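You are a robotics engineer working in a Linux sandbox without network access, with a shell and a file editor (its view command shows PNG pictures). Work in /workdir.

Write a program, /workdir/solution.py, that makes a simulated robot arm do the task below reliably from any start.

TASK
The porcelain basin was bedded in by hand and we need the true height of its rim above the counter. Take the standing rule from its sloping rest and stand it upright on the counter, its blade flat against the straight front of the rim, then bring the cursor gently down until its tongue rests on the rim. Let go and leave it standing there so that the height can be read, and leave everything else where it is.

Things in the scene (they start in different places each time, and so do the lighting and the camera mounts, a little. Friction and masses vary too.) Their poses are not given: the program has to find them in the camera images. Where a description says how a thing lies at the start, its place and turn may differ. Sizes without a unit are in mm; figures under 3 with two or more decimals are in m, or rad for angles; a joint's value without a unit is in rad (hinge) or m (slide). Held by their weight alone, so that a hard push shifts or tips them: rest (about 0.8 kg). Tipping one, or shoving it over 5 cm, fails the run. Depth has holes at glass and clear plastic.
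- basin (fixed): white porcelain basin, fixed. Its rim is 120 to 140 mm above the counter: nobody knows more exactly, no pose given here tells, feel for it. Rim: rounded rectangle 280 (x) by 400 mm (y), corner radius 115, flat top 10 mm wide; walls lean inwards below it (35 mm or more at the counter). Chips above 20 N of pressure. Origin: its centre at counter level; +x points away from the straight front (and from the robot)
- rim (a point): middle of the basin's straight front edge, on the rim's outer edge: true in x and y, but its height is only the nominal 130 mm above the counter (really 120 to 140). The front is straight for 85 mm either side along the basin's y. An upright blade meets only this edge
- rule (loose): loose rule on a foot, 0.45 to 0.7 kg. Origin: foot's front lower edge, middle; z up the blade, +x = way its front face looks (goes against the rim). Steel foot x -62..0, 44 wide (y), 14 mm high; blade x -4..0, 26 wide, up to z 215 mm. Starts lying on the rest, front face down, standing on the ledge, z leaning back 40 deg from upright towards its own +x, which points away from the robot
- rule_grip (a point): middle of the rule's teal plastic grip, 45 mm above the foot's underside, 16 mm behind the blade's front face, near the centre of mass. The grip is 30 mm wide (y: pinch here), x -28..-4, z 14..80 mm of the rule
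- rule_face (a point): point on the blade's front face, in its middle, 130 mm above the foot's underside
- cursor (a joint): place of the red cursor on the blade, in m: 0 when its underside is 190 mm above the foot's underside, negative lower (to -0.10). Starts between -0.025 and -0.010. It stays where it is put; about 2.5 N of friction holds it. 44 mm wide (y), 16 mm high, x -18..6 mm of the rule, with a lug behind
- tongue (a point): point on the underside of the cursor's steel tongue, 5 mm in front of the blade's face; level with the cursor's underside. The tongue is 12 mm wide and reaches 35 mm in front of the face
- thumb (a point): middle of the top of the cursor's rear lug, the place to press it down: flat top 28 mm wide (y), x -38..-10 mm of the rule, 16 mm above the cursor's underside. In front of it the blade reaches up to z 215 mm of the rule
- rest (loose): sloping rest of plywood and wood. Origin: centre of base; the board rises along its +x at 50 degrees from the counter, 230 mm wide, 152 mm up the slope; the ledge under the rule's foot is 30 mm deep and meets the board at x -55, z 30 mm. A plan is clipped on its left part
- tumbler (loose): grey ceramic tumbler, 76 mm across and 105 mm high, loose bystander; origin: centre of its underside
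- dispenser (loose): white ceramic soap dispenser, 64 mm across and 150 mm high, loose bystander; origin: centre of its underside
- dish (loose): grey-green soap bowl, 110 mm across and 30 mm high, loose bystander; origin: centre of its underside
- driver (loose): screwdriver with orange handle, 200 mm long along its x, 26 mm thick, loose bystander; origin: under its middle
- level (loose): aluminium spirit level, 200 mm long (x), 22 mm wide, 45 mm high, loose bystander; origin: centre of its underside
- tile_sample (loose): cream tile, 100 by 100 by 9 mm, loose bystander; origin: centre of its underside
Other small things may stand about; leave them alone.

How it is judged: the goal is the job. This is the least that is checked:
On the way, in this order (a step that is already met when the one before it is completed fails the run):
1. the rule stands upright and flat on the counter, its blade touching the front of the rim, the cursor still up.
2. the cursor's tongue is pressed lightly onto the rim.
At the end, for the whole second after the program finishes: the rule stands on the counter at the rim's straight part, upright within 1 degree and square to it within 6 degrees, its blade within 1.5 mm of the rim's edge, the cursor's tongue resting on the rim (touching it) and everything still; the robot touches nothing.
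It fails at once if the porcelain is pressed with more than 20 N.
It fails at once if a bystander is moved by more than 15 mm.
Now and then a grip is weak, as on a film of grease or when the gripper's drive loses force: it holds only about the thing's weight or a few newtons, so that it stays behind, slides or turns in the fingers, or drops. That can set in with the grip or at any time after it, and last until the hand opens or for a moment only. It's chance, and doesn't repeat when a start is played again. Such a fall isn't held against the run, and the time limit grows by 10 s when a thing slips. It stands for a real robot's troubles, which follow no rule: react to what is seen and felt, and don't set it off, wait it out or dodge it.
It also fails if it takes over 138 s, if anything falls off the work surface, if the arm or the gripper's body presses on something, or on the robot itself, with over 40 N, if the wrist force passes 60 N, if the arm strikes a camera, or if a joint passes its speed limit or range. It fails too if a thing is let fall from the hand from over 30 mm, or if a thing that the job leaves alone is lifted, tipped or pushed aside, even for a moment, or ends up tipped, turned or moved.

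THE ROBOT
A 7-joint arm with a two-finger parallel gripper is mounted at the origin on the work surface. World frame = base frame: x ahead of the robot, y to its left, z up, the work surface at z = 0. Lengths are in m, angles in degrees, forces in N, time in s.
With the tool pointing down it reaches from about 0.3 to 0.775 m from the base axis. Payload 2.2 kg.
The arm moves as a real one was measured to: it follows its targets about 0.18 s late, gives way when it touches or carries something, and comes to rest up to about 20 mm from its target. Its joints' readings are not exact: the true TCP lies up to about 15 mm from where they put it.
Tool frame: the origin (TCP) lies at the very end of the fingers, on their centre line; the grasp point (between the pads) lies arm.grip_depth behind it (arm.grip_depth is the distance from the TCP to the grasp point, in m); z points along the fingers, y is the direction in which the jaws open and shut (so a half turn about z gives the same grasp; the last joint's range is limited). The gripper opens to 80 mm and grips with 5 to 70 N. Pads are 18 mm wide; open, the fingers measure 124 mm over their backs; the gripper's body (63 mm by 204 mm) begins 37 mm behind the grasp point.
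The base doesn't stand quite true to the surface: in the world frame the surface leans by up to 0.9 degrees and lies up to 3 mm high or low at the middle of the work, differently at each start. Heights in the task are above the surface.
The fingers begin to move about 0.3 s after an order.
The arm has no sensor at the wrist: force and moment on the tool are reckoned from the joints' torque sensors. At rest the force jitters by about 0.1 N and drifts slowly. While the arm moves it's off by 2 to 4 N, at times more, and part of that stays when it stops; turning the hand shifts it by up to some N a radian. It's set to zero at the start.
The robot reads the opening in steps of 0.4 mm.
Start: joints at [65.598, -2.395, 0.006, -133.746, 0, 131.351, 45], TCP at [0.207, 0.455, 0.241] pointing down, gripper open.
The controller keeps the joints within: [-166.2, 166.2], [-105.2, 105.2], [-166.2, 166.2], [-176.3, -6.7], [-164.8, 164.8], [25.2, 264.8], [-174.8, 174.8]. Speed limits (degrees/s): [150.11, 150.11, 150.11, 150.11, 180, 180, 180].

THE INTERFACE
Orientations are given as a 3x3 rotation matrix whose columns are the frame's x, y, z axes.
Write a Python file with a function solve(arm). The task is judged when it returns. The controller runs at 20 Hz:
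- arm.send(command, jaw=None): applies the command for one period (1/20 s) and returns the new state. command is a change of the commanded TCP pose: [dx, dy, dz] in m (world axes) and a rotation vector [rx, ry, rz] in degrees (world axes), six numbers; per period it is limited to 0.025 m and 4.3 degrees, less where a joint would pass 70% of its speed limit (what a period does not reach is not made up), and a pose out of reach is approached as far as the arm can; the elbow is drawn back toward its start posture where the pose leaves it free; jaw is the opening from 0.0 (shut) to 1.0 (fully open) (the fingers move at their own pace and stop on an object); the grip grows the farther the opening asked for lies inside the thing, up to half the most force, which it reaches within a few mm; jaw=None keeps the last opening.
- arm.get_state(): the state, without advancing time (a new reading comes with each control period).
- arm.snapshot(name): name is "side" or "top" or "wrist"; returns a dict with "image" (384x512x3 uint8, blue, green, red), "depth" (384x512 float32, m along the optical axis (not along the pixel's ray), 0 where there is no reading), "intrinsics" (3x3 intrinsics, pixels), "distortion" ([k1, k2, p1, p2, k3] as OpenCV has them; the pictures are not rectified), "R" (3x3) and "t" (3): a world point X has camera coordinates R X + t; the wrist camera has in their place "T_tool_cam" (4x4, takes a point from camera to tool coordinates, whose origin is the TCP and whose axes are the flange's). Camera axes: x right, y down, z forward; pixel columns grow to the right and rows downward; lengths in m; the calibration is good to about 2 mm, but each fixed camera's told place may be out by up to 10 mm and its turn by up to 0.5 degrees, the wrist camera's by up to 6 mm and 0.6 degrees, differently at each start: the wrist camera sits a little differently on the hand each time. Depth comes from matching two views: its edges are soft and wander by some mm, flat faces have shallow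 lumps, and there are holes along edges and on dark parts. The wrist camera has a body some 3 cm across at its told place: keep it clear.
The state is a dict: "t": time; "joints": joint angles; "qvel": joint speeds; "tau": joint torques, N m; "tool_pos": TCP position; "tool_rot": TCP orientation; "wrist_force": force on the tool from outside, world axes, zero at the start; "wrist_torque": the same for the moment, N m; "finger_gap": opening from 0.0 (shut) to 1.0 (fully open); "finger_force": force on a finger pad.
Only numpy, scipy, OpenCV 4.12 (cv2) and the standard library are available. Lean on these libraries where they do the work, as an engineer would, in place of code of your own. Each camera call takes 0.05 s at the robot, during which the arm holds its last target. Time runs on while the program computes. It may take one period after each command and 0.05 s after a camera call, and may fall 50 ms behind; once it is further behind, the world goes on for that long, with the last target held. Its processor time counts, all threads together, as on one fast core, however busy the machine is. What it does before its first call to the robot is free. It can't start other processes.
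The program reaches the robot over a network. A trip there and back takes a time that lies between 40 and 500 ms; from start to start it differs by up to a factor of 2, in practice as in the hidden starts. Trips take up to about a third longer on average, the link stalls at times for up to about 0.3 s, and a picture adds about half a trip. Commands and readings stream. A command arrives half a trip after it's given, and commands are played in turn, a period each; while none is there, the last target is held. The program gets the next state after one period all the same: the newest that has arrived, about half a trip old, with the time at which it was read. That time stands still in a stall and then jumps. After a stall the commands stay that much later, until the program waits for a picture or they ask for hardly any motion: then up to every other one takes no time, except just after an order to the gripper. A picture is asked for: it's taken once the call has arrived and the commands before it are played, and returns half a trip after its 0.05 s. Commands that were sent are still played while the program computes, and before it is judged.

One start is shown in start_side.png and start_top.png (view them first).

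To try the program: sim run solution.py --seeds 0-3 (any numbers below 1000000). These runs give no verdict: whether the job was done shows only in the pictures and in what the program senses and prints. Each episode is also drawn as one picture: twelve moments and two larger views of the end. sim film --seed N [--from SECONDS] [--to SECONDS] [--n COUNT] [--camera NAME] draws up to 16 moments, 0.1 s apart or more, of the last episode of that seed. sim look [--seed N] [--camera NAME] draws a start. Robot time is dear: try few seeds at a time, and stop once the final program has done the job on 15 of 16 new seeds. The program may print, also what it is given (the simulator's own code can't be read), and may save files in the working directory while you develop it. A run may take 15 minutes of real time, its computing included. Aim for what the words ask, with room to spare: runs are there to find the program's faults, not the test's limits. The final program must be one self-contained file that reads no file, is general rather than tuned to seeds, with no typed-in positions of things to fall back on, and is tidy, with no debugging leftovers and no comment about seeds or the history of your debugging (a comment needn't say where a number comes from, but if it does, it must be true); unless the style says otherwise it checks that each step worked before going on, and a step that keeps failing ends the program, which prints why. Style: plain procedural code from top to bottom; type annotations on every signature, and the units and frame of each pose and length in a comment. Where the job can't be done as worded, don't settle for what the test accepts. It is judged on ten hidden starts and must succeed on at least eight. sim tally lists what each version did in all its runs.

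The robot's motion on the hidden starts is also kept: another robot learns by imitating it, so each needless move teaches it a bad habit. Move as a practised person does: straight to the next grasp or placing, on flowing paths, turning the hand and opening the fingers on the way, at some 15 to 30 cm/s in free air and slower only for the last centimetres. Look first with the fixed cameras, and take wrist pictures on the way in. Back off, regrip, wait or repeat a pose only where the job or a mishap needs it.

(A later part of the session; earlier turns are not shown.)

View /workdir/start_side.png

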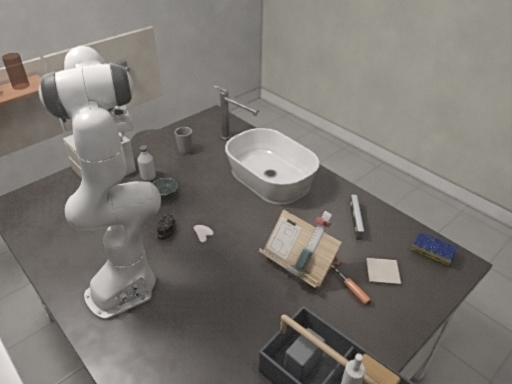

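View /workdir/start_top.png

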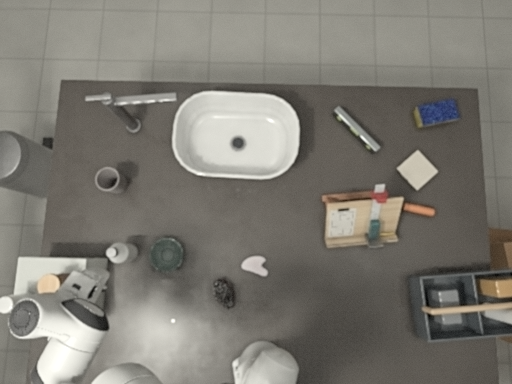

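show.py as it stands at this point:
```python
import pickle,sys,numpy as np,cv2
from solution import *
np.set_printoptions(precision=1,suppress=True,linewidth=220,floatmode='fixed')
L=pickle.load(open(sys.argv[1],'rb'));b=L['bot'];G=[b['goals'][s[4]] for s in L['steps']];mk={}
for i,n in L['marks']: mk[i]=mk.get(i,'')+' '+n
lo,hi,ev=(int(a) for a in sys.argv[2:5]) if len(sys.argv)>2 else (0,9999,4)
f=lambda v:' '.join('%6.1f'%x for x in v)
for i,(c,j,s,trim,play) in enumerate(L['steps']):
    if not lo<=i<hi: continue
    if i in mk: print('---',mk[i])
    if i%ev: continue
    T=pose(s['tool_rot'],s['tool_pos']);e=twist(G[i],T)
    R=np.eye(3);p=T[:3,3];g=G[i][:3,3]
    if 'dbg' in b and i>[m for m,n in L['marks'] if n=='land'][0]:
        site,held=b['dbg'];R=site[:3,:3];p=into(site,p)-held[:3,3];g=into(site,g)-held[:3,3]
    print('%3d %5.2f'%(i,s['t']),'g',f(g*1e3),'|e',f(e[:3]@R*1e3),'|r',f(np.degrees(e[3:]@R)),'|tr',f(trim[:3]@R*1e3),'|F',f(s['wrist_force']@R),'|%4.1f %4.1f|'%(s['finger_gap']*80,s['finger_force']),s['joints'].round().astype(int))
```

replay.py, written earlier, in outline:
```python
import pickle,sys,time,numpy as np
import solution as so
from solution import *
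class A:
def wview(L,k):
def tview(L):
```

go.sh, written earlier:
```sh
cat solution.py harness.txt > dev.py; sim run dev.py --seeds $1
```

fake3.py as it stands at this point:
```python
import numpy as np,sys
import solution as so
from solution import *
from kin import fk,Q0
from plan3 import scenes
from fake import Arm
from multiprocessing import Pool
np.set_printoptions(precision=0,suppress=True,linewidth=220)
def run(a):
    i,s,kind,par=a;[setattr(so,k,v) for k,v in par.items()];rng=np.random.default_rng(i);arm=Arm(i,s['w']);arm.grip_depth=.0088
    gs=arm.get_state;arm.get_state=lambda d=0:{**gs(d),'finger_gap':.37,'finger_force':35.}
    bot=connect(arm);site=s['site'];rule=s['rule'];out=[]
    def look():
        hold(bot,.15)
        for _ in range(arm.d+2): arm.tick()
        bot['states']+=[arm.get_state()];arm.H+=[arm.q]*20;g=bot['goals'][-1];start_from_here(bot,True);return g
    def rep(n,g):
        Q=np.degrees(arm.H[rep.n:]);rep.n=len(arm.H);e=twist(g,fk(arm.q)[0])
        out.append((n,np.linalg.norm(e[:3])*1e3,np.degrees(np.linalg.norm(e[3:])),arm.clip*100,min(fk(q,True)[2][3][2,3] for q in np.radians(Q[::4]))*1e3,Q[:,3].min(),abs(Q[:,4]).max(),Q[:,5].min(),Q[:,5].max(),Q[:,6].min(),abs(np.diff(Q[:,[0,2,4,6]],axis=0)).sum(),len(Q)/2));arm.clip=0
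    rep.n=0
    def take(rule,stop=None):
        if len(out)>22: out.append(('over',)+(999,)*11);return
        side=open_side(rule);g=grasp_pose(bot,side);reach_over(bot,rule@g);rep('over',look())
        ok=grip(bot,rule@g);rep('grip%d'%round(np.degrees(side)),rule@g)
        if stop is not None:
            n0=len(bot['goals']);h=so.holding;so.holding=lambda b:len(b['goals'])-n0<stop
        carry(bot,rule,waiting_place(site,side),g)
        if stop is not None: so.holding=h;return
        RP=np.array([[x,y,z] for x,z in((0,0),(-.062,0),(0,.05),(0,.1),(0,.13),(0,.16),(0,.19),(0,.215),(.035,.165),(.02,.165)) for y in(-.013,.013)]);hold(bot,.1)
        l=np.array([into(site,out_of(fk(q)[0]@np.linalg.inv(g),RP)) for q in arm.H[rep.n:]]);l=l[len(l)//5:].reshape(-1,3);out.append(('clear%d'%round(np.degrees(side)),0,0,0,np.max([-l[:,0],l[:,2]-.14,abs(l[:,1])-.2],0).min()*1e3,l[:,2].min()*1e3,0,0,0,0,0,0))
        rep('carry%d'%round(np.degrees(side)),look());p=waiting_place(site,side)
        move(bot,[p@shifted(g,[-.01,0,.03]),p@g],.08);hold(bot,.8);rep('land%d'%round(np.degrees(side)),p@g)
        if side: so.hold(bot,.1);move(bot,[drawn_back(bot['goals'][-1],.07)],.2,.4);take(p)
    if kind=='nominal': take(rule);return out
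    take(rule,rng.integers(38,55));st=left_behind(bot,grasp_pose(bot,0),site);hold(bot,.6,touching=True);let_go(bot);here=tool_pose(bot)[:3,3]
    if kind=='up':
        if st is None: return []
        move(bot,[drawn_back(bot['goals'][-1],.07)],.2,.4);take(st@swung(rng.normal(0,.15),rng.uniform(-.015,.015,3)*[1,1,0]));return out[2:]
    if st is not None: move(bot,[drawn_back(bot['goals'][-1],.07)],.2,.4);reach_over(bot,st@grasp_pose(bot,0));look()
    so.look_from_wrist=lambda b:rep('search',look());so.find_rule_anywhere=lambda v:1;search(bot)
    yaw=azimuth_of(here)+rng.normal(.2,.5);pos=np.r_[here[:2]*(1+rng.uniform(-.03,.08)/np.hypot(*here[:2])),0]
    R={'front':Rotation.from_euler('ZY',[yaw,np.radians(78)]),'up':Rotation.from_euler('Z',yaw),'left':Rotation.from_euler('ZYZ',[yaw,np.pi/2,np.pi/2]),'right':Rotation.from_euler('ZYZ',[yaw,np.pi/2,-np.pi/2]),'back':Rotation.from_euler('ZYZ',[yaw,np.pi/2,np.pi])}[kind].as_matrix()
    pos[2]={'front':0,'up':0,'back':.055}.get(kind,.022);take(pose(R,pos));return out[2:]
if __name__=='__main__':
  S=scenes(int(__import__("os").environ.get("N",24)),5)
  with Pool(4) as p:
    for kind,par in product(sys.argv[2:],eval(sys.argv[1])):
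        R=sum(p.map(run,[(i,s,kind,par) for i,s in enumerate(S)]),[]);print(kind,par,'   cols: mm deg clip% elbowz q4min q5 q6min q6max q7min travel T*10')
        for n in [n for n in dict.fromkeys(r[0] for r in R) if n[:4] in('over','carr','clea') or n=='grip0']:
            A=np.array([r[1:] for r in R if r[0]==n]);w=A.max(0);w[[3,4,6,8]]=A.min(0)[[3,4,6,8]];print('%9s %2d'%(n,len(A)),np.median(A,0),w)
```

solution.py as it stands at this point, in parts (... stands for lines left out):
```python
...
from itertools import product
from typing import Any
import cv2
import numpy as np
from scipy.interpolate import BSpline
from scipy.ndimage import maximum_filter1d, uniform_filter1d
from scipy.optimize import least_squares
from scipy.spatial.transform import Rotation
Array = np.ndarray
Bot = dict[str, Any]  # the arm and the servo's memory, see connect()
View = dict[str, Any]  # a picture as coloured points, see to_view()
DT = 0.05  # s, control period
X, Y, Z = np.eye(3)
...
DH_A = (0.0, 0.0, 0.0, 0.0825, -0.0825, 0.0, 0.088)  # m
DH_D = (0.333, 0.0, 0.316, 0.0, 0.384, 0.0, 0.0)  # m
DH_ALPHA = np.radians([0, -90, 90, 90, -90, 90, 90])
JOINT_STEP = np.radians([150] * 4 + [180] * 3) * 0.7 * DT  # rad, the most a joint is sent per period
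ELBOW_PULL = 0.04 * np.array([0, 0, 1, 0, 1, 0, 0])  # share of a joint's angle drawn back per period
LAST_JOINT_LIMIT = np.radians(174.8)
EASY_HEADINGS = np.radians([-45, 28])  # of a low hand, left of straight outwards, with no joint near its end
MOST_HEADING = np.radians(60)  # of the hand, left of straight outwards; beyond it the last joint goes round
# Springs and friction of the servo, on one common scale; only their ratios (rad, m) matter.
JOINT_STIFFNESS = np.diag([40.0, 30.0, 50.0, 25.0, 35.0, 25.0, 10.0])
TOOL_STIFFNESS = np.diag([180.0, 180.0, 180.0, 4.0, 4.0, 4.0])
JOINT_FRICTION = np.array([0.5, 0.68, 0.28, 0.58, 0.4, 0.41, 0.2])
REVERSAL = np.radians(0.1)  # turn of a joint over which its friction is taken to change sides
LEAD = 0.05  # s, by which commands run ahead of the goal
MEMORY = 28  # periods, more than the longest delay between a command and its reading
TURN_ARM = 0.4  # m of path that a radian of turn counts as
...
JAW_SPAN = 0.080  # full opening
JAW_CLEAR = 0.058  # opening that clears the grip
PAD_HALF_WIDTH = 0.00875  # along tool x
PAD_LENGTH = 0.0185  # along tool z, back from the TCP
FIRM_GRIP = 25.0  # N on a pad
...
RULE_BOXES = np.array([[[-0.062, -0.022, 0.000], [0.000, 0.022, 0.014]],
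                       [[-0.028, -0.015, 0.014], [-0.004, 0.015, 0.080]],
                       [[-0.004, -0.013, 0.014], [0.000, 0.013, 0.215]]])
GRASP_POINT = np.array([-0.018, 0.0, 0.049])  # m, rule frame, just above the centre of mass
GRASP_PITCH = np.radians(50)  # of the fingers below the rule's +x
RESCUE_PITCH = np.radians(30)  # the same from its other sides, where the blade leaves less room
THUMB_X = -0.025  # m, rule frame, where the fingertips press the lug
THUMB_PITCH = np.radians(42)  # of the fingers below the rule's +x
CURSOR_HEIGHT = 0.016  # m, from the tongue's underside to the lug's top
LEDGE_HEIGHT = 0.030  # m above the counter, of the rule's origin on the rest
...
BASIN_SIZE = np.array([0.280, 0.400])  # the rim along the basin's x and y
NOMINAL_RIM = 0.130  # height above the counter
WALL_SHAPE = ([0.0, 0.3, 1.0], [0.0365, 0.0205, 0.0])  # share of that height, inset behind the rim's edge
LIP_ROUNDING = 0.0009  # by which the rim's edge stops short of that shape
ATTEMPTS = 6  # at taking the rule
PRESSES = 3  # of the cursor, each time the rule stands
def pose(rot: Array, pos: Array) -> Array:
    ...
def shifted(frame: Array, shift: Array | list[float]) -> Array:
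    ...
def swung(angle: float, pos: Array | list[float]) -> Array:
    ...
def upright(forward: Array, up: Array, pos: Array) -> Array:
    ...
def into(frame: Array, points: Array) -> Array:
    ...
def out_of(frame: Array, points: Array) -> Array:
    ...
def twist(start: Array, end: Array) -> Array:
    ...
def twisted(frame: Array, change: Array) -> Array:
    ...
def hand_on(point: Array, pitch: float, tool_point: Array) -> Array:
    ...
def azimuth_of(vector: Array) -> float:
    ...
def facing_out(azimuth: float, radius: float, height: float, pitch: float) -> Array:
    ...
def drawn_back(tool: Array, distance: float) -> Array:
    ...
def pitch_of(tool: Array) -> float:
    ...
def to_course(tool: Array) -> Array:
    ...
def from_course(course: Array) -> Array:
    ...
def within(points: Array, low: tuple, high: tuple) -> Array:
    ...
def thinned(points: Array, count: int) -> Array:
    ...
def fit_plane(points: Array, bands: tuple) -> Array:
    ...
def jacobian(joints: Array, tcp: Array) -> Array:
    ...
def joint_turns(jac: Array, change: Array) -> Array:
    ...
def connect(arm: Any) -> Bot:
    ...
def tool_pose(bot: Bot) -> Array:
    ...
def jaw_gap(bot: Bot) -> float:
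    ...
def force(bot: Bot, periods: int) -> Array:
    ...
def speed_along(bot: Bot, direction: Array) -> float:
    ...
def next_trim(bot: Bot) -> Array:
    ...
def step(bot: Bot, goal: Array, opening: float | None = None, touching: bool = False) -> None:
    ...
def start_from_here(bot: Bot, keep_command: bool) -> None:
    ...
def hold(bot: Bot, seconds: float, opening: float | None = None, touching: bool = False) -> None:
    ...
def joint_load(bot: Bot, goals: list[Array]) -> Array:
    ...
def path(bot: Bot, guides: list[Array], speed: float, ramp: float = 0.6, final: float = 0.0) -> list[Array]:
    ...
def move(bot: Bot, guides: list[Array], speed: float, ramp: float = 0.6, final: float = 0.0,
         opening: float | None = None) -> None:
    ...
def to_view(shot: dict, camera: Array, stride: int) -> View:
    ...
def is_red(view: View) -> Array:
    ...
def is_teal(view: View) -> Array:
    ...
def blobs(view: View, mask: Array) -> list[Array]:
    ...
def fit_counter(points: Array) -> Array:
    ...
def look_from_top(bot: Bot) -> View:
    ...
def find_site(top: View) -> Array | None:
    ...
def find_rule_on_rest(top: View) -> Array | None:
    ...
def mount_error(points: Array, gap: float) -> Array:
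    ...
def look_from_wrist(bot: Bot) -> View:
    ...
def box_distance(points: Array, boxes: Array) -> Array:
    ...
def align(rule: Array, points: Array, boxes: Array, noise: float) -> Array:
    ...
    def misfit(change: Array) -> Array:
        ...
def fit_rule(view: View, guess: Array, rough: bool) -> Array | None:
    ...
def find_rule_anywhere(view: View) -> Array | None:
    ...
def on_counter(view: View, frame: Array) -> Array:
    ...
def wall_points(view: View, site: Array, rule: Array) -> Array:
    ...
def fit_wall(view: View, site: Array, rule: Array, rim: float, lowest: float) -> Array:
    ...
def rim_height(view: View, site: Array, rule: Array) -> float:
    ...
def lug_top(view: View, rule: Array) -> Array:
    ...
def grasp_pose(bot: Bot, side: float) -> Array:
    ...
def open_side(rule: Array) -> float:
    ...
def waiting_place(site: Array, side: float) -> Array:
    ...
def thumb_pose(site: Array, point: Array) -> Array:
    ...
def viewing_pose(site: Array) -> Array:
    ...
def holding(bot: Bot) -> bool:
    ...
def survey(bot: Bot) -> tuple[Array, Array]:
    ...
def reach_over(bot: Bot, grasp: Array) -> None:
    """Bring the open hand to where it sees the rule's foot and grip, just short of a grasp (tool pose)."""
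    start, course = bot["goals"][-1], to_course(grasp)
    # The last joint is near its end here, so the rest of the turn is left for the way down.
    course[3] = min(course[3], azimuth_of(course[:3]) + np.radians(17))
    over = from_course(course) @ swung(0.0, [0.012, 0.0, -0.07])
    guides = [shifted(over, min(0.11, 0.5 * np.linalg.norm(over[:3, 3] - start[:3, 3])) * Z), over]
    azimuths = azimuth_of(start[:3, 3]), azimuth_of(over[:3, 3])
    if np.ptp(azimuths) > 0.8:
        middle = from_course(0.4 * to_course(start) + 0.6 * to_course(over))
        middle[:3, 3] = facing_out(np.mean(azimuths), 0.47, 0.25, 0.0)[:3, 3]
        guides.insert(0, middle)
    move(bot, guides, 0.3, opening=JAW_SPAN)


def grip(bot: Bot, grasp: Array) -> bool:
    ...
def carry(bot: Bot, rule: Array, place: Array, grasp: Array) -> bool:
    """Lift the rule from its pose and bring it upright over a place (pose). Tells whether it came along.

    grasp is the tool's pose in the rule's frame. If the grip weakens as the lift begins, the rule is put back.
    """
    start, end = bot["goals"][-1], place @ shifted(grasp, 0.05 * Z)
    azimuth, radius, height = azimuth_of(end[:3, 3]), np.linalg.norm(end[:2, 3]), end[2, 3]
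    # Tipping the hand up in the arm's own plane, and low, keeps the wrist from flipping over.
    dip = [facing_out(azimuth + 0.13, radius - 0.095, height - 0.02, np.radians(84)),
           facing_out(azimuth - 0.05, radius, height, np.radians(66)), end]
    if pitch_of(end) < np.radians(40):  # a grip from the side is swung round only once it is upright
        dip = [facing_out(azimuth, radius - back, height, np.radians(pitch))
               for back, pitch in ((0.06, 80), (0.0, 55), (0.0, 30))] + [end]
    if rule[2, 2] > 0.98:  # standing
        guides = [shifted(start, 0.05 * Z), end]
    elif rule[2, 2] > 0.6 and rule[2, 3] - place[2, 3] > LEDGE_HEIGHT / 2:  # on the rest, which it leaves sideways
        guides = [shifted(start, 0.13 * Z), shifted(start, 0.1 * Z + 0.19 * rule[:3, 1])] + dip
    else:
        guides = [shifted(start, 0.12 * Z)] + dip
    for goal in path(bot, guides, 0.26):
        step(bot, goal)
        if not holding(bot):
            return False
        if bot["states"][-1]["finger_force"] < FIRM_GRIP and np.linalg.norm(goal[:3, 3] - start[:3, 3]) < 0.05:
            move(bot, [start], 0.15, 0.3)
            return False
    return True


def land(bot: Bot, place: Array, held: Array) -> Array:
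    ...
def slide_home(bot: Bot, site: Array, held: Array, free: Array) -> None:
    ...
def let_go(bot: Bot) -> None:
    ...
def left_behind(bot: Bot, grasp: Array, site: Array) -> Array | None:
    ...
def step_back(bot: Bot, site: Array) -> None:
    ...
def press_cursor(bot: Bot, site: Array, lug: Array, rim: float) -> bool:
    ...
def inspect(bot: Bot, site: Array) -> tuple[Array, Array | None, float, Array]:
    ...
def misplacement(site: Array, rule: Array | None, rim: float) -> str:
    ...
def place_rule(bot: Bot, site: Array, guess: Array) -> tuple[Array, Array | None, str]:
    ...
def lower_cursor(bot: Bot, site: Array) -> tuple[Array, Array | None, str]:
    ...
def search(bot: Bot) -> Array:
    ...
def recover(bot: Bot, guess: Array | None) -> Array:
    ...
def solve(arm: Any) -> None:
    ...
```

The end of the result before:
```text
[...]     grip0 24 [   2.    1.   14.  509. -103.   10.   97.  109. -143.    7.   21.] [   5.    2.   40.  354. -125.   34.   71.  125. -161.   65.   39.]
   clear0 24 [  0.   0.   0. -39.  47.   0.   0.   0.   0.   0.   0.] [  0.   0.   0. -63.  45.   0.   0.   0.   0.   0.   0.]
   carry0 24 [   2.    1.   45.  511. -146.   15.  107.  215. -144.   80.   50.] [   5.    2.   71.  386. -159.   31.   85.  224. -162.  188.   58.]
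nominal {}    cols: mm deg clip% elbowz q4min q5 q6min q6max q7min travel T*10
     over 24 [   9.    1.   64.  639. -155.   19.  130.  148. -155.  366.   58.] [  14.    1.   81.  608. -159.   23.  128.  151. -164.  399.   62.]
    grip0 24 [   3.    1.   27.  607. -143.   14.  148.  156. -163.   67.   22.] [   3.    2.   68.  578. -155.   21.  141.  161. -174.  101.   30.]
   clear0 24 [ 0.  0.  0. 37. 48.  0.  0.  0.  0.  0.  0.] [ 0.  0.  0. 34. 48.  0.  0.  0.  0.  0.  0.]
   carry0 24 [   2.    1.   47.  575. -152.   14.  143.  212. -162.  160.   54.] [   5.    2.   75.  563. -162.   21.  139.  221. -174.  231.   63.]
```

```bash
cd /workdir && python3 - <<'E'
s=open('solution.py').read()
def rep(a,b):
    global s
    assert s.count(a)==1,(s.count(a),a)
    s=s.replace(a,b)
rep('''    else:
        guides = [shifted(start, 0.12 * Z)] + dip
''','''    else:  # fallen; its blade is drawn from under the rim and raised before it is swung round
        lifted = shifted(start, 0.1 * Z - 0.04 * rule[:3, 2])
        guides = [lifted, facing_out(azimuth_of(lifted[:3, 3]), radius - 0.07, 0.2, np.radians(85))] + dip
''')
rep('''[facing_out(azimuth, radius - back, height, np.radians(pitch))
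               for back, pitch in ((0.06, 80), (0.0, 55), (0.0, 30))] + [end]''','''[facing_out(azimuth, radius + 0.02, height, pitch) for pitch in np.radians([80, 55, 30])] + [end]''')
open('solution.py','w').write(s)
s=open('fake3.py').read()
rep("np.max([-l[:,0],l[:,2]-.14,abs(l[:,1])-.2],0).min()*1e3","bd(l).min()*1e3")
rep("def run(a):","""def bd(l):
    q=abs(l[:,:2]-[.14,0])-[.025,.085];return np.maximum(np.linalg.norm(np.maximum(q,0),axis=1)+np.minimum(q.max(1),0)-.115+np.interp(l[:,2]/.13,*WALL_SHAPE),l[:,2]-.14)
def run(a):""")
rep("take(pose(R,pos))","\n    while bd(into(site,out_of(pose(R,pos),np.outer(np.linspace(0,.215,9),Z)))).min()<.015: pos[:2]*=.98\n    take(pose(R,pos))")
s=s.replace(".022);\n",".022)\n").replace("l=l[len(l)//5:]","l=l[len(l)//8:]")
open('fake3.py','w').write(s)
E
OMP_NUM_THREADS=1 python3 fake3.py "[{}]" right left back front | grep -v grip0
```

```text
right {}    cols: mm deg clip% elbowz q4min q5 q6min q6max q7min travel T*10
     over 48 [   4.    1.   54.  487. -151.   66.  169.  187. -148.  185.   48.] [   8.    4.   68.  460. -171.  111.  107.  266. -174.  338.   55.]
  clear90 24 [ 0.  0.  0. 10. 46.  0.  0.  0.  0.  0.  0.] [  0.   0.   0. -27.  23.   0.   0.   0.   0.   0.   0.]
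  carry90 24 [   3.    2.   59.  522. -153.   45.  122.  247. -144.  134.   59.] [   5.    3.  138.  465. -165.   98.  118.  258. -161.  674.  169.]
   clear0 24 [ 0.  0.  0. 46.  9.  0.  0.  0.  0.  0.  0.] [ 0.  0.  0. 42.  5.  0.  0.  0.  0.  0.  0.]
   carry0 24 [   4.    1.   55.  489. -145.   97.  214.  234. -163.  139.   41.] [   8.    2.   66.  456. -159.  106.  208.  247. -174.  206.   45.]
left {}    cols: mm deg clip% elbowz q4min q5 q6min q6max q7min travel T*10
     over 48 [   4.    1.   53.  493. -151.   50.  166.  178. -141.  131.   44.] [   8.    3.   92.  447. -172.   90.  105.  258. -145.  294.   49.]
 clear-90 24 [ 0.  0.  0.  6. 46.  0.  0.  0.  0.  0.  0.] [  0.   0.   0. -25.  23.   0.   0.   0.   0.   0.   0.]
 carry-90 24 [   4.    1.   59.  503. -150.   75.  122.  242. -145.  182.   64.] [   8.    4.   97.  485. -162.   90.  118.  250. -164.  720.  171.]
   clear0 24 [ 0.  0.  0. 47.  7.  0.  0.  0.  0.  0.  0.] [ 0.  0.  0. 43.  1.  0.  0.  0.  0.  0.  0.]
   carry0 24 [   3.    1.   63.  516. -146.   84.  211.  215. -137.  152.   38.] [  10.    3.   76.  479. -160.   94.  189.  224. -164.  224.   43.]
back {}    cols: mm deg clip% elbowz q4min q5 q6min q6max q7min travel T*10
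     over 72 [   4.    1.   61.  475. -157.   91.  232.  251. -154.  245.   52.] [   7.    4.   70.  418. -171.  112.  105.  279. -173.  339.   55.]
 clear180 24 [ 0.  0.  0. 10. 36.  0.  0.  0.  0.  0.  0.] [  0.   0.   0. -17.   7.   0.   0.   0.   0.   0.   0.]
 carry180 24 [   3.    2.   55.  520. -150.   47.  121.  245. -145.  129.   59.] [   5.    3.   95.  487. -163.   85.  117.  254. -163.  655.  166.]
  clear90 24 [ 0.  0.  0. 78. 12.  0.  0.  0.  0.  0.  0.] [ 0.  0.  0. 73. 10.  0.  0.  0.  0.  0.  0.]
  carry90 24 [   4.    2.   52.  422. -153.   87.  237.  263. -152.  230.   49.] [   6.    5.   60.  387. -164.  101.  233.  270. -159.  311.   50.]
   clear0 24 [ 0.  0.  0. 45.  8.  0.  0.  0.  0.  0.  0.] [ 0.  0.  0. 42.  4.  0.  0.  0.  0.  0.  0.]
   carry0 24 [   4.    1.   56.  489. -145.   95.  214.  235. -163.  138.   41.] [   8.    2.   66.  451. -159.  107.  208.  249. -174.  206.   45.]
front {}    cols: mm deg clip% elbowz q4min q5 q6min q6max q7min travel T*10
     over 24 [   4.    1.   41.  558. -145.    9.  102.  126. -141.   31.   36.] [   7.    2.   45.  489. -147.   34.   97.  127. -142.  113.   44.]
   clear0 24 [ 0.  0.  0.  4. 31.  0.  0.  0.  0.  0.  0.] [  0.   0.   0. -22.  13.   0.   0.   0.   0.   0.   0.]
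   carry0 24 [   3.    1.   53.  541. -148.   15.  114.  213. -143.   80.   52.] [   6.    2.   98.  464. -162.  122.  110.  222. -162.  666.  160.]
```

```bash
cd /workdir && python3 - <<'E'
s=open('solution.py').read()
def rep(a,b):
    global s
    assert s.count(a)==1,(s.count(a),a)
    s=s.replace(a,b)
rep('''        lifted = shifted(start, 0.1 * Z - 0.04 * rule[:3, 2])
        guides = [lifted, facing_out(azimuth_of(lifted[:3, 3]), radius - 0.07, 0.2, np.radians(85))] + dip
''','''        lifted = shifted(start, 0.08 * Z - 0.04 * rule[:3, 2])
        raised = swung(to_course(start)[3], lifted[:3, 3]) @ hand_on(0.08 * Z, np.radians(85), np.zeros(3))
        guides = [lifted, raised, shifted(raised, 0.02 * Z)] + dip
''')
open('solution.py','w').write(s)
E
OMP_NUM_THREADS=1 python3 fake3.py "[{}]" right left front | grep -E "cols|clear|carry"
```

```text
right {}    cols: mm deg clip% elbowz q4min q5 q6min q6max q7min travel T*10
  clear90 24 [ 0.  0.  0. 18. 47.  0.  0.  0.  0.  0.  0.] [  0.   0.   0. -48.  35.   0.   0.   0.   0.   0.   0.]
  carry90 24 [   3.    2.   65.  521. -152.   45.  124.  248. -151.  181.   61.] [   5.   55.  350.  166. -165.  171.  106.  265. -174. 1742.  291.]
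   clear0 24 [ 0.  0.  0. 45.  8.  0.  0.  0.  0.  0.  0.] [ 0.  0.  0. 33.  5.  0.  0.  0.  0.  0.  0.]
   carry0 24 [   5.    1.   52.  488. -145.   94.  214.  234. -164.  139.   41.] [   8.   38.   66.  338. -159.  106.  -83.  247. -174.  206.   45.]
left {}    cols: mm deg clip% elbowz q4min q5 q6min q6max q7min travel T*10
 clear-90 24 [ 0.  0.  0. 18. 46.  0.  0.  0.  0.  0.  0.] [  0.   0.   0. -21.  21.   0.   0.   0.   0.   0.   0.]
 carry-90 24 [   4.    1.   68.  500. -151.   76.  124.  244. -156.  225.   66.] [  40.  121. 1386.   22. -166.  164.   90.  267. -175. 1783.  298.]
   clear0 24 [ 0.  0.  0. 46.  6.  0.  0.  0.  0.  0.  0.] [0. 0. 0. 1. 1. 0. 0. 0. 0. 0. 0.]
   carry0 24 [   3.    2.   64.  515. -146.   84.  210.  215. -137.  152.   38.] [  11.  180.   76.  324. -160.  154.  191.  257. -174.  252.   43.]
front {}    cols: mm deg clip% elbowz q4min q5 q6min q6max q7min travel T*10
   clear0 24 [ 0.  0.  0. 21. 37.  0.  0.  0.  0.  0.  0.] [  0.   0.   0. -10.  23.   0.   0.   0.   0.   0.   0.]
   carry0 24 [   2.    1.   65.  541. -154.   16.  115.  214. -154.  119.   55.] [   5.   29.  321.  400. -170.  197.  110.  262. -174. 1666.  273.]
```

```bash
cd /workdir && python3 - <<'E'
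s=open('solution.py').read()
def rep(a,b):
    global s
    assert s.count(a)==1,(s.count(a),a)
    s=s.replace(a,b)
rep('''        raised = swung(to_course(start)[3], lifted[:3, 3]) @''','''        heading = np.clip(to_course(start)[3], *azimuth_of(lifted[:3, 3]) + EASY_HEADINGS)
        raised = swung(heading, lifted[:3, 3]) @''')
rep("MOST_HEADING = np.radians(60)  # of the hand, left of straight outwards; beyond it the last joint goes round","MOST_HEADING = np.radians(120)  # likewise; a heading beyond it is reached by turning to the right")
rep('''    # The last joint is near its end here, so the rest of the turn is left for the way down.
    course[3] = min(''','''    if pitch_of(grasp) < np.radians(100):
        # The last joint is near its end here, so the rest of the turn is left for the way down.
        course[3] = min(''')
open('solution.py','w').write(s)
E
OMP_NUM_THREADS=1 python3 fake3.py "[{}]" right left front | grep -E "cols|clear|carry|over"
```

```text
right {}    cols: mm deg clip% elbowz q4min q5 q6min q6max q7min travel T*10
     over 48 [   4.    1.   53.  487. -151.   66.  170.  187. -158.  182.   48.] [   8.    4.   68.  464. -171.  111.  108.  266. -173.  337.   55.]
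  clear90 24 [ 0.  0.  0. 17. 46.  0.  0.  0.  0.  0.  0.] [  0.   0.   0. -43.  45.   0.   0.   0.   0.   0.   0.]
  carry90 24 [   3.    2.   61.  521. -153.   45.  124.  247. -151.  168.   61.] [   5.    3.  100.  465. -165.   51.  118.  260. -166.  220.   68.]
   clear0 24 [ 0.  0.  0. 46.  9.  0.  0.  0.  0.  0.  0.] [ 0.  0.  0. 42.  5.  0.  0.  0.  0.  0.  0.]
   carry0 24 [   4.    1.   56.  489. -145.   97.  214.  234. -163.  139.   41.] [   8.    2.   66.  457. -159.  106.  208.  247. -174.  206.   45.]
left {}    cols: mm deg clip% elbowz q4min q5 q6min q6max q7min travel T*10
     over 48 [   4.    1.   53.  493. -151.   50.  166.  178. -141.  131.   44.] [   7.    3.   90.  449. -172.   90.  109.  259. -164.  296.   49.]
 clear-90 24 [ 0.  0.  0. 17. 46.  0.  0.  0.  0.  0.  0.] [  0.   0.   0. -25.  44.   0.   0.   0.   0.   0.   0.]
 carry-90 24 [   4.    1.   61.  502. -151.   75.  124.  244. -156.  205.   65.] [   7.    3.   95.  485. -166.   84.  119.  251. -167.  306.   70.]
   clear0 24 [ 0.  0.  0. 47.  7.  0.  0.  0.  0.  0.  0.] [ 0.  0.  0. 43.  1.  0.  0.  0.  0.  0.  0.]
   carry0 24 [   4.    2.   65.  515. -146.   84.  210.  215. -137.  151.   38.] [  11.    3.   76.  479. -160.   94.  189.  224. -165.  225.   43.]
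front {}    cols: mm deg clip% elbowz q4min q5 q6min q6max q7min travel T*10
     over 24 [   4.    1.   38.  561. -145.   11.  103.  126. -141.   34.   37.] [   5.    1.   45.  489. -147.   34.  100.  127. -161.  113.   44.]
   clear0 24 [ 0.  0.  0. 17. 37.  0.  0.  0.  0.  0.  0.] [  0.   0.   0. -17.  28.   0.   0.   0.   0.   0.   0.]
   carry0 24 [   2.    1.   53.  541. -154.   16.  115.  214. -154.  105.   54.] [   5.    1.  114.  464. -170.   32.  110.  222. -166.  218.   62.]
```

```bash
cd /workdir && python3 - <<'E'
s=open('solution.py').read()
def rep(a,b):
    global s
    assert s.count(a)==1,(s.count(a),a)
    s=s.replace(a,b)
rep("hand_on(0.08 * Z, np.radians(85), np.zeros(3))","hand_on(0.1 * Z, np.radians(85), np.zeros(3))")
rep("[lifted, raised, shifted(raised, 0.02 * Z)] + dip","[lifted, shifted(lifted, 0.1 * Z), raised] + dip")
open('solution.py','w').write(s)
E
OMP_NUM_THREADS=1 python3 fake3.py "[{}]" right front | grep -E "cols|clear|carry"; sh go.sh 6 "('carry',28,16,30.3)"; sh go.sh 7 "('carry',50,16,30.3)"
```

```text
right {}    cols: mm deg clip% elbowz q4min q5 q6min q6max q7min travel T*10
  clear90 24 [ 0.  0.  0. 17. 47.  0.  0.  0.  0.  0.  0.] [  0.   0.   0. -40.  45.   0.   0.   0.   0.   0.   0.]
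  carry90 24 [   3.    2.   56.  521. -153.   45.  115.  247. -148.  176.   62.] [   5.    3.  198.  465. -165.   50.  111.  264. -168.  284.   70.]
   clear0 24 [ 0.  0.  0. 45.  8.  0.  0.  0.  0.  0.  0.] [ 0.  0.  0. 42.  4.  0.  0.  0.  0.  0.  0.]
   carry0 24 [   5.    1.   54.  489. -145.   97.  214.  234. -163.  137.   41.] [   8.    2.   66.  457. -159.  106.  208.  247. -174.  206.   45.]
front {}    cols: mm deg clip% elbowz q4min q5 q6min q6max q7min travel T*10
   clear0 24 [ 0.  0.  0. 17. 41.  0.  0.  0.  0.  0.  0.] [  0.   0.   0. -14.  40.   0.   0.   0.   0.   0.   0.]
   carry0 24 [   3.    1.   48.  541. -153.   17.  109.  215. -149.  102.   55.] [   4.    2.   64.  464. -168.   32.  105.  223. -166.  206.   63.]
seed 6: ran (69.81 s, 0.98 s of it while the program computed)
  peaks (forces smoothed over 0.04 s; joint_speed as a share of its limit): {'wrist_N': 18.12, 'joint_speed': 0.69}
  printed:
    10.9 left_behind [ 0.49 -0.02  0.01] x [ 1.  0. -0.] z [0. 0. 1.]
    Mishap: the rule slipped on the way.
    Mishap: the jaws did not get a firm grip.
    Mishap: the rule is not where it was thought to be.
    29.0 search [ 0.4  -0.05  0.03] x [ 0.21 -0.98  0.01] z [0.98 0.21 0.01]
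    42.2 land held [ -6.27   5.65 -10.78 -69.14 -15.14 -57.77] lag 11.7
    42.2 left_behind [ 0.46 -0.01  0.01] x [ 0.47 -0.88  0.  ] z [0. 0. 1.]
    Mishap: the rule does not sit squarely in the hand.
    57.1 land held [-3.45 -1.32 -1.13  1.44 -1.57  0.7 ] lag 11.5
    60.1 home [-6.25 -2.01 -0.23] [-12.05   0.53  11.43]
    62.8 insp [ 0.44 -0.59 -1.21 -0.16 -0.2   0.07] face -0.05 rim 137.0 tongue 23.29
    68.3 insp [ 0.25 -1.61 -0.72  0.05 -0.09  0.24] face 0.02 rim 137.2 tongue 0.27
    The rule stands at the rim and its cursor is down, at about 137 mm.
    data/r_08fa95a9.pkl
seed 6 drawn, picture: /workdir/pics/film_19_6.png
1 run
seed 7: ran (40.42 s, 0.39 s of it while the program computed)
  peaks (forces smoothed over 0.04 s; joint_speed as a share of its limit): {'wrist_N': 8.69, 'joint_speed': 0.47}
  printed:
    13.6 left_behind [0.54 0.04 0.  ] x [ 0.98  0.17 -0.  ] z [0. 0. 1.]
    Mishap: the rule slipped on the way.
    28.1 land held [-2.57  2.49 -5.23 -0.89 -2.25  0.16] lag 12.6
    29.8 home [-3.57 -0.23 -0.75] [-4.12  0.23  6.27]
    32.7 insp [ 0.55  0.7  -0.83 -0.68 -0.17  0.98] face 0.15 rim 134.0 tongue 31.73
    38.8 insp [ 0.6   0.66 -0.79 -0.37 -0.08  0.55] face 0.41 rim 133.9 tongue 0.21
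    The rule stands at the rim and its cursor is down, at about 134 mm.
    data/r_3a4a690f.pkl
seed 7 drawn, picture: /workdir/pics/film_20_7.png
1 run
```

```bash
cd /workdir && python3 show.py data/r_08fa95a9.pkl 150 330 6 | cut -c1-200; python3 - <<'E'
import pickle,numpy as np,cv2
L=pickle.load(open('data/r_08fa95a9.pkl','rb'));im=[p['image'] for n,_,p,_ in L['shots'] if n=='wrist'];print(len(im),L['marks'])
im+=[im[0]*0]*(12-len(im));cv2.imwrite('pics/a.png',cv2.resize(np.vstack([np.hstack(im[i:i+4]) for i in (0,4,8)]),None,fx=.75,fy=.75))
E
sim film --seed 6 --from 9.5 --to 17 --n 16
```

View /workdir/pics/a.png

```text
150  8.60 g  397.9 -323.7  153.5 |e   -1.7  -17.1  -73.2 |r    0.5    0.1    0.3 |tr    1.3   -5.2    7.4 |F   -3.6   -1.2   -4.0 |29.8 34.9| [ -29   20  -11 -133    7  154 -168]
156  8.90 g  410.1 -257.4  184.5 |e  -13.7  -81.6  -79.6 |r    0.1    1.5   -0.7 |tr    1.1   -5.1    7.5 |F   -4.3   -2.7   -8.4 |29.8 34.9| [ -29   17  -11 -133    3  150 -165]
162  9.20 g  420.8 -183.0  171.8 |e  -12.2 -118.2    4.1 |r    0.2    1.4   -2.6 |tr    1.0   -5.2    7.5 |F   -4.8   -4.3   -3.7 |29.8 34.9| [ -28    5   -8 -136   -1  141 -158]
168  9.48 g  426.8 -112.9  149.0 |e   -7.4 -105.4   31.6 |r    0.3    2.2   -4.4 |tr    0.9   -5.1    7.5 |F   -3.9   -2.0   -5.3 |29.8 34.9| [ -24    0   -3 -142   -1  142 -150]
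174  9.80 g  432.2  -48.3  122.8 |e   -7.8  -92.6   31.1 |r   -0.1    3.8   -6.0 |tr    0.9   -5.1    7.5 |F   -4.4   -1.3   -6.1 |29.8 34.9| [ -20   -1    2 -148   -2  148 -144]
180 10.10 g  455.3   -6.1   99.1 |e  -29.1  -68.6   37.6 |r   -0.6    8.0   -5.3 |tr    0.9   -5.1    7.6 |F   -5.7   -3.3    0.4 |30.1  0.0| [ -15   -1    6 -153   -2  155 -139]
186 10.40 g  492.2  -14.7   97.1 |e  -53.9   -3.8   23.9 |r   -1.0   12.6   -1.6 |tr    0.9   -5.2    7.5 |F   -5.9   -2.1    0.5 |30.1  0.0| [ -11    2    8 -155   -4  165 -133]
192 10.71 g  513.5  -19.9   99.7 |e  -45.0   12.5    2.6 |r   -1.0   13.8   -4.6 |tr    0.9   -5.3    7.1 |F   -3.6   -3.0   -0.7 |30.1  0.0| [  -7    9    4 -154  -11  180 -128]
---  left_behind recover
198 11.01 g  519.5  -15.4  100.7 |e  -22.4   -7.6    3.5 |r   -1.1   11.2   -9.4 |tr    1.0   -5.1    6.7 |F   -5.0   -2.1   -0.9 |15.4  0.0| [  -7   14    1 -153  -13  193 -128]
204 11.31 g  519.5  -15.4  100.7 |e  -10.9   -5.9    5.0 |r   -0.7    2.7   -3.4 |tr    1.0   -5.1    6.7 |F   -4.1   -2.4   -1.6 | 0.4  0.0| [ -10   19    1 -153  -19  206 -131]
---  let_go
210 11.60 g  519.5  -15.4  100.7 |e  -10.4   -4.8    0.4 |r   -0.5    0.8   -0.9 |tr    1.0   -5.1    6.7 |F   -3.4   -3.5   -1.4 | 0.4  0.0| [ -13   21    3 -152  -21  210 -133]
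216 11.90 g  509.7  -19.4  101.5 |e    1.1    2.7    1.0 |r    0.2   -0.2    0.4 |tr    1.0   -5.1    6.7 |F   -4.2   -2.9   -1.3 | 0.4  0.0| [ -14   21    4 -152  -21  210 -133]
222 12.20 g  502.0  -20.6  112.1 |e    8.4    1.2   -9.7 |r    0.1   -0.2    0.1 |tr    0.5   -6.1    6.2 |F   -4.1   -3.5   -1.2 |12.8  0.0| [ -15   21    5 -152  -21  210 -134]
228 12.51 g  473.0  -25.2  152.2 |e   36.1    4.0  -50.4 |r    0.0   -0.1   -0.1 |tr    0.5   -5.3    6.2 |F   -2.8   -3.4    0.1 |43.3  0.0| [ -15   21    5 -153  -20  210 -135]
---  reach_over
234 12.80 g  468.5  -25.8  157.8 |e   29.2    2.3  -34.8 |r    0.3   -0.1    0.2 |tr    0.5   -4.9    6.4 |F   -3.1   -2.3   -2.8 |58.0  0.0| [ -20   16    8 -155  -24  207 -133]
240 13.07 g  451.7  -24.5  146.2 |e   22.7   -7.9   16.4 |r   -0.5    1.4    3.5 |tr    0.3   -4.7    6.1 |F   -3.1   -3.6   -0.7 |58.0  0.0| [ -27    6   10 -159  -37  203 -122]
246 13.39 g  427.6  -22.5  106.4 |e   37.2   -9.6   56.1 |r   -0.8    4.0    7.1 |tr    0.2   -2.2    3.1 |F   -2.1   -3.5   -1.0 |59.5  0.0| [ -26    4   11 -162  -32  203 -124]
252 13.68 g  426.8  -22.4   96.7 |e   14.9   -0.5   47.8 |r    0.2    0.9    2.0 |tr    0.9   -1.6    2.8 |F   -3.2   -2.8   -1.6 |79.5  0.0| [ -18    8   11 -168   -9  214 -136]
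---  grip
258 14.59 g  419.5  -19.1   95.2 |e    0.1    0.2   -0.7 |r   -0.0   -0.1   -0.4 |tr    8.2   -5.1    5.0 |F   -3.7   -1.9   -0.7 |79.8  0.0| [ -13   21    8 -168   -3  228 -140]
264 14.97 g  420.2  -18.4   99.0 |e   -0.6   -0.8   -4.5 |r   -0.4   -1.1   -4.5 |tr    8.2   -5.2    5.0 |F   -3.2   -2.1   -0.7 |79.8  0.0| [ -13   21    8 -168   -2  228 -140]
270 15.27 g  432.2  -15.5   88.2 |e  -12.6   -4.8    6.4 |r   -0.9   -2.2   -8.5 |tr    8.3   -5.0    5.0 |F   -3.4   -2.7   -1.6 |65.9  0.0| [ -13   21    8 -168   -3  228 -140]
276 15.55 g  440.7  -13.7   77.2 |e  -19.4   -3.8   21.7 |r   -0.9   -1.1   -4.2 |tr    8.1   -5.1    5.2 |F   -3.8   -2.2   -1.6 |58.0  0.0| [ -15   18    7 -168  -11  223 -140]
282 15.82 g  440.7  -13.7   77.2 |e   -7.1   -5.9   21.1 |r   -1.1   -0.4   -1.1 |tr    7.9   -5.1    4.9 |F   -1.9   -2.6   -0.7 |58.0  0.0| [ -18   18    7 -165  -16  220 -140]
288 16.16 g  440.7  -13.7   77.2 |e    3.7   -5.4    3.1 |r   -0.7    0.4   -0.7 |tr    6.6   -3.6    3.4 |F   -4.0   -3.2   -0.1 |58.0  0.0| [ -18   23    7 -162  -16  220 -140]
294 16.42 g  440.7  -13.7   77.2 |e    4.7   -4.8    2.0 |r   -0.5    0.3   -0.7 |tr    5.2   -1.6    3.3 |F   -3.2   -3.2   -1.2 |58.0  0.0| [ -18   23    7 -162  -16  221 -140]
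300 16.77 g  440.7  -13.7   77.2 |e    4.7   -1.7    1.7 |r   -0.2   -0.1   -0.4 |tr    3.9   -1.2    2.8 |F   -3.1   -3.9   -1.3 |58.0  0.0| [ -18   24    7 -162  -16  221 -140]
306 17.02 g  440.7  -13.7   77.2 |e    4.1   -0.1    0.8 |r   -0.1   -0.3   -0.3 |tr    2.6   -1.5    2.3 |F   -2.8   -3.4   -1.7 |58.0  0.0| [ -18   24    7 -162  -16  222 -141]
312 17.38 g  440.7  -13.7   77.2 |e    1.3   -0.2    0.0 |r    0.0   -0.2   -0.2 |tr    2.3   -1.5    2.3 |F   -2.7   -1.9   -1.3 |58.0  0.0| [ -18   24    8 -162  -16  222 -141]
318 17.67 g  440.7  -13.7   77.2 |e    0.3   -0.7   -0.3 |r   -0.0   -0.1   -0.2 |tr    2.3   -1.5    2.3 |F   -3.4   -2.1   -2.1 |58.0  0.0| [ -19   24    8 -162  -16  222 -141]
324 17.97 g  440.7  -13.7   77.2 |e    0.1   -0.6   -0.3 |r   -0.0   -0.1   -0.1 |tr    2.3   -1.5    2.3 |F   -3.1   -2.3   -2.1 |50.5  0.0| [ -19   24    8 -162  -16  222 -141]
10 [(0, 'reach_over'), (86, 'grip'), (139, 'carry'), (198, 'left_behind'), (198, 'recover'), (207, 'let_go'), (233, 'reach_over'), (255, 'grip'), (358, 'recover'), (369, 'let_go'), (395, 'reach_over'), (411, 'recover'), (423, 'let_go'), (434, 'search'), (523, 'reach_over'), (563, 'grip'), (614, 'carry'), (703, 'land'), (756, 'left_behind'), (756, 'recover'), (768, 'let_go'), (794, 'reach_over'), (853, 'grip'), (911, 'carry'), (968, 'land'), (1027, 'slide_home'), (1086, 'let_go'), (1097, 'step_back'), (1129, 'inspect'), (1132, 'press_cursor'), (1223, 'inspect')]
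picture: /workdir/pics/part_1_6.png
```

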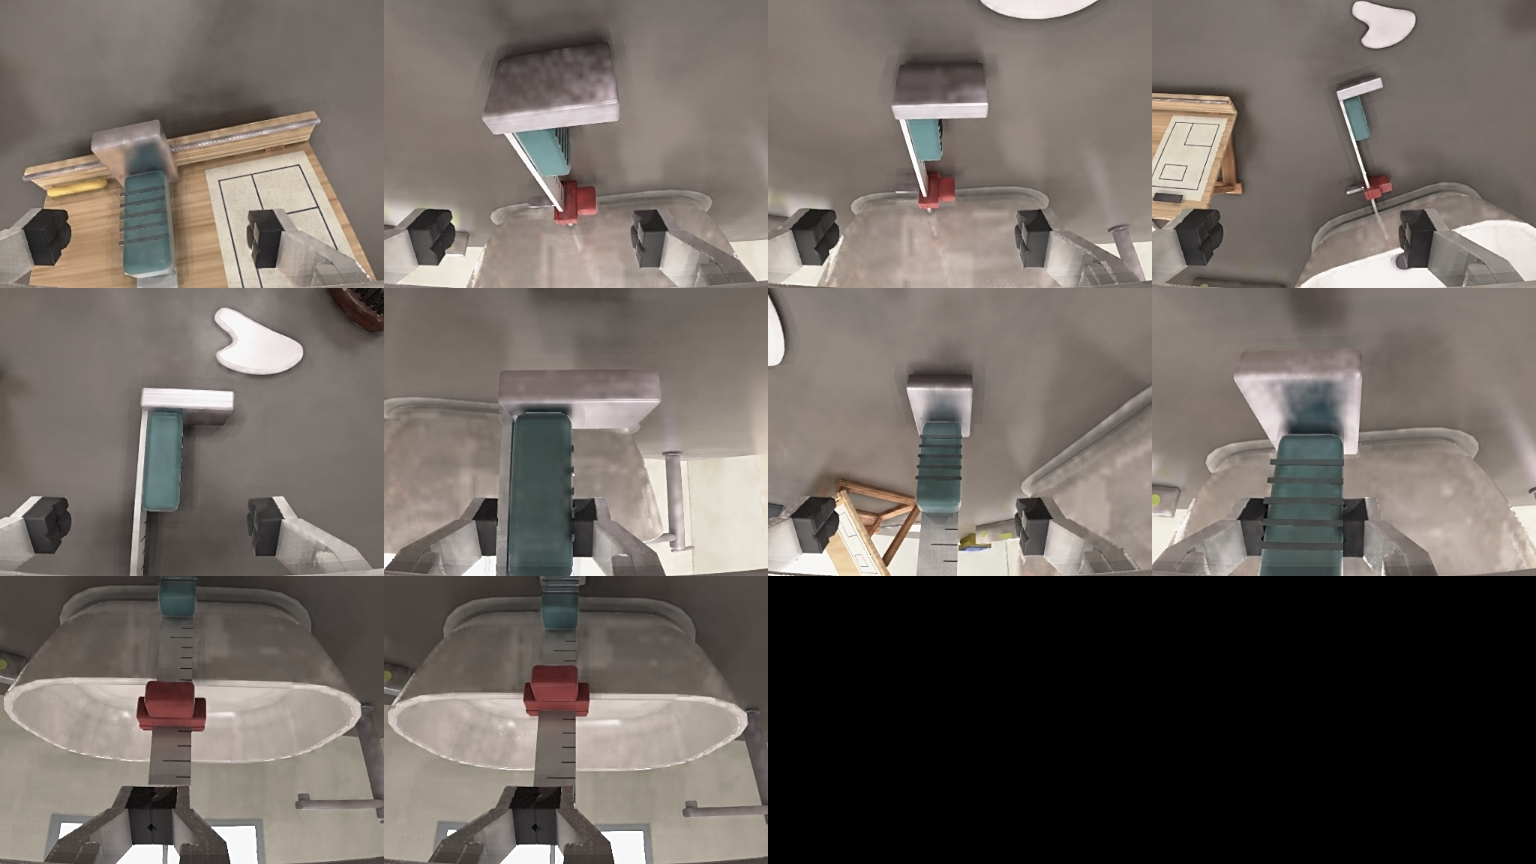

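```bash
cd /workdir && cat > v7.py <<'E'
from replay import *
import glob
for f in ['23ade3d0','ba3431e2','49c55f78','290dd635','c7246905','146bc70a','08fa95a9','3a4a690f']:
    L=pickle.load(open('data/r_%s.pkl'%f,'rb'));s0,held=L['bot']['dbg']
    for k in (-2,-1):
        v,b=wview(L,k);s=on_counter(v,s0);r=fit_rule(v,s,False);rim=rim_height(v,s,r);s=fit_wall(v,s,r,rim,rim-.05)
        W=wall_points(v,s,r);s2=fit_wall(v,s,r,rim,rim-.022);g=into(r,v['points'][is_teal(v)]);g=g[within(g,(-0.08,-0.06,-0.04),(0.04,0.06,0.12))]
        Wn=W[(abs(W[:,1]-into(s,r[:3,3])[1])<.045)]
        print(f,'rim %.1f face %.2f  face(near fit) %.2f'%(rim*1e3,into(s,out_of(r,rim*Z))[0]*1e3,into(s2,out_of(r,rim*Z))[0]*1e3),np.array([np.median(Wn[abs(Wn[:,2]-z)<.0012,0])*1e3 for z in rim-np.array([.045,.03,.02,.012,.008,.006,.004,.002])]),'teal on grip %.2f'%np.mean(abs(box_distance(g,RULE_BOXES[1:2]))<.002))
    site,rough=tview(L);v,b=wview(L,1);r=fit_rule(v,rough,True)
    def fr(v,r): g=into(r,v['points'][is_teal(v)]);g=g[within(g,(-0.08,-0.06,-0.04),(0.04,0.06,0.12))];return np.mean(abs(box_distance(g,RULE_BOXES[1:2]))<.002).round(2)
    a=fr(v,r);v,b=wview(L,-3);print('     look1',a,'look2',fr(v,fit_rule(v,tool_pose(b)@np.linalg.inv(grasp_pose(b,0)),True)))
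L=pickle.load(open('data/r_08fa95a9.pkl','rb'));v,b=wview(L,2);r=fit_rule(v,swung(0,[.49,-.02,.008]),True);print('false',None if r is None else fr(v,r))
v,b=wview(L,4);r=find_rule_anywhere(v);print('search',fr(v,r));v,b=wview(L,5);print('side',fr(v,fit_rule(v,r,True)))
E
OMP_NUM_THREADS=1 python3 v7.py
```

```text
23ade3d0 rim 123.9 face 0.89  face(near fit) 0.79 [10.38  7.18  4.87  3.    1.9   1.57  1.07  1.22] teal on grip 0.99
23ade3d0 rim 124.0 face 0.93  face(near fit) 0.87 [10.72  6.98  4.59  2.96  1.96  1.81  1.47  1.19] teal on grip 0.99
     look1 0.87 look2 0.71
ba3431e2 rim 125.8 face 0.17  face(near fit) 0.15 [10.42  6.97  4.91  2.72  1.77  1.38  1.15  0.78] teal on grip 0.99
ba3431e2 rim 126.0 face 0.51  face(near fit) 0.46 [10.54  7.01  4.52  2.69  1.95  1.41  1.16  1.22] teal on grip 0.99
     look1 0.93 look2 0.96
49c55f78 rim 131.6 face 0.44  face(near fit) 0.51 [10.08  6.78  4.39  2.46  1.83  1.4   0.76  0.94] teal on grip 0.99
49c55f78 rim 131.8 face 0.44  face(near fit) 0.52 [10.24  6.63  4.36  2.72  1.61  1.13  1.    0.63] teal on grip 1.00
     look1 0.94 look2 0.81
290dd635 rim 121.4 face 1.06  face(near fit) 0.88 [10.63  7.05  5.06  3.14  2.02  1.54  1.53  1.19] teal on grip 0.99
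290dd635 rim 121.7 face 1.18  face(near fit) 1.07 [10.71  7.06  4.67  3.04  2.14  1.77  1.42  1.64] teal on grip 1.00
     look1 0.99 look2 0.86
c7246905 rim 131.2 face 0.45  face(near fit) 0.54 [10.17  6.6   4.49  2.62  1.61  1.09  0.92  0.96] teal on grip 0.98
c7246905 rim 131.3 face 0.61  face(near fit) 0.63 [9.78 6.64 4.2  2.66 1.67 1.11 1.05 1.01] teal on grip 0.99
     look1 0.99 look2 0.81
146bc70a rim 120.6 face 0.54  face(near fit) 0.38 [10.59  7.28  4.81  3.14  2.45  1.7   1.51  1.28] teal on grip 0.99
146bc70a rim 120.6 face 1.04  face(near fit) 0.89 [10.85  7.24  4.68  2.99  2.23  2.13  1.6   1.32] teal on grip 0.98
     look1 0.87 look2 0.76
08fa95a9 rim 137.0 face -0.05  face(near fit) 0.18 [10.    6.51  4.25  2.11  1.43  0.87  0.64  0.58] teal on grip 0.99
08fa95a9 rim 137.1 face 0.05  face(near fit) 0.23 [9.91 6.57 3.95 2.42 1.51 1.02 0.9  0.61] teal on grip 0.99
     look1 0.91 look2 0.8
3a4a690f rim 134.0 face 0.15  face(near fit) 0.26 [9.75 6.5  4.29 2.43 1.75 1.13 0.74 0.78] teal on grip 0.99
3a4a690f rim 133.9 face 0.42  face(near fit) 0.57 [10.13  6.49  4.3   2.4   1.62  1.1   0.9   0.56] teal on grip 0.98
     look1 1.0 look2 0.8
false 0.54
search 0.98
side 0.99
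```

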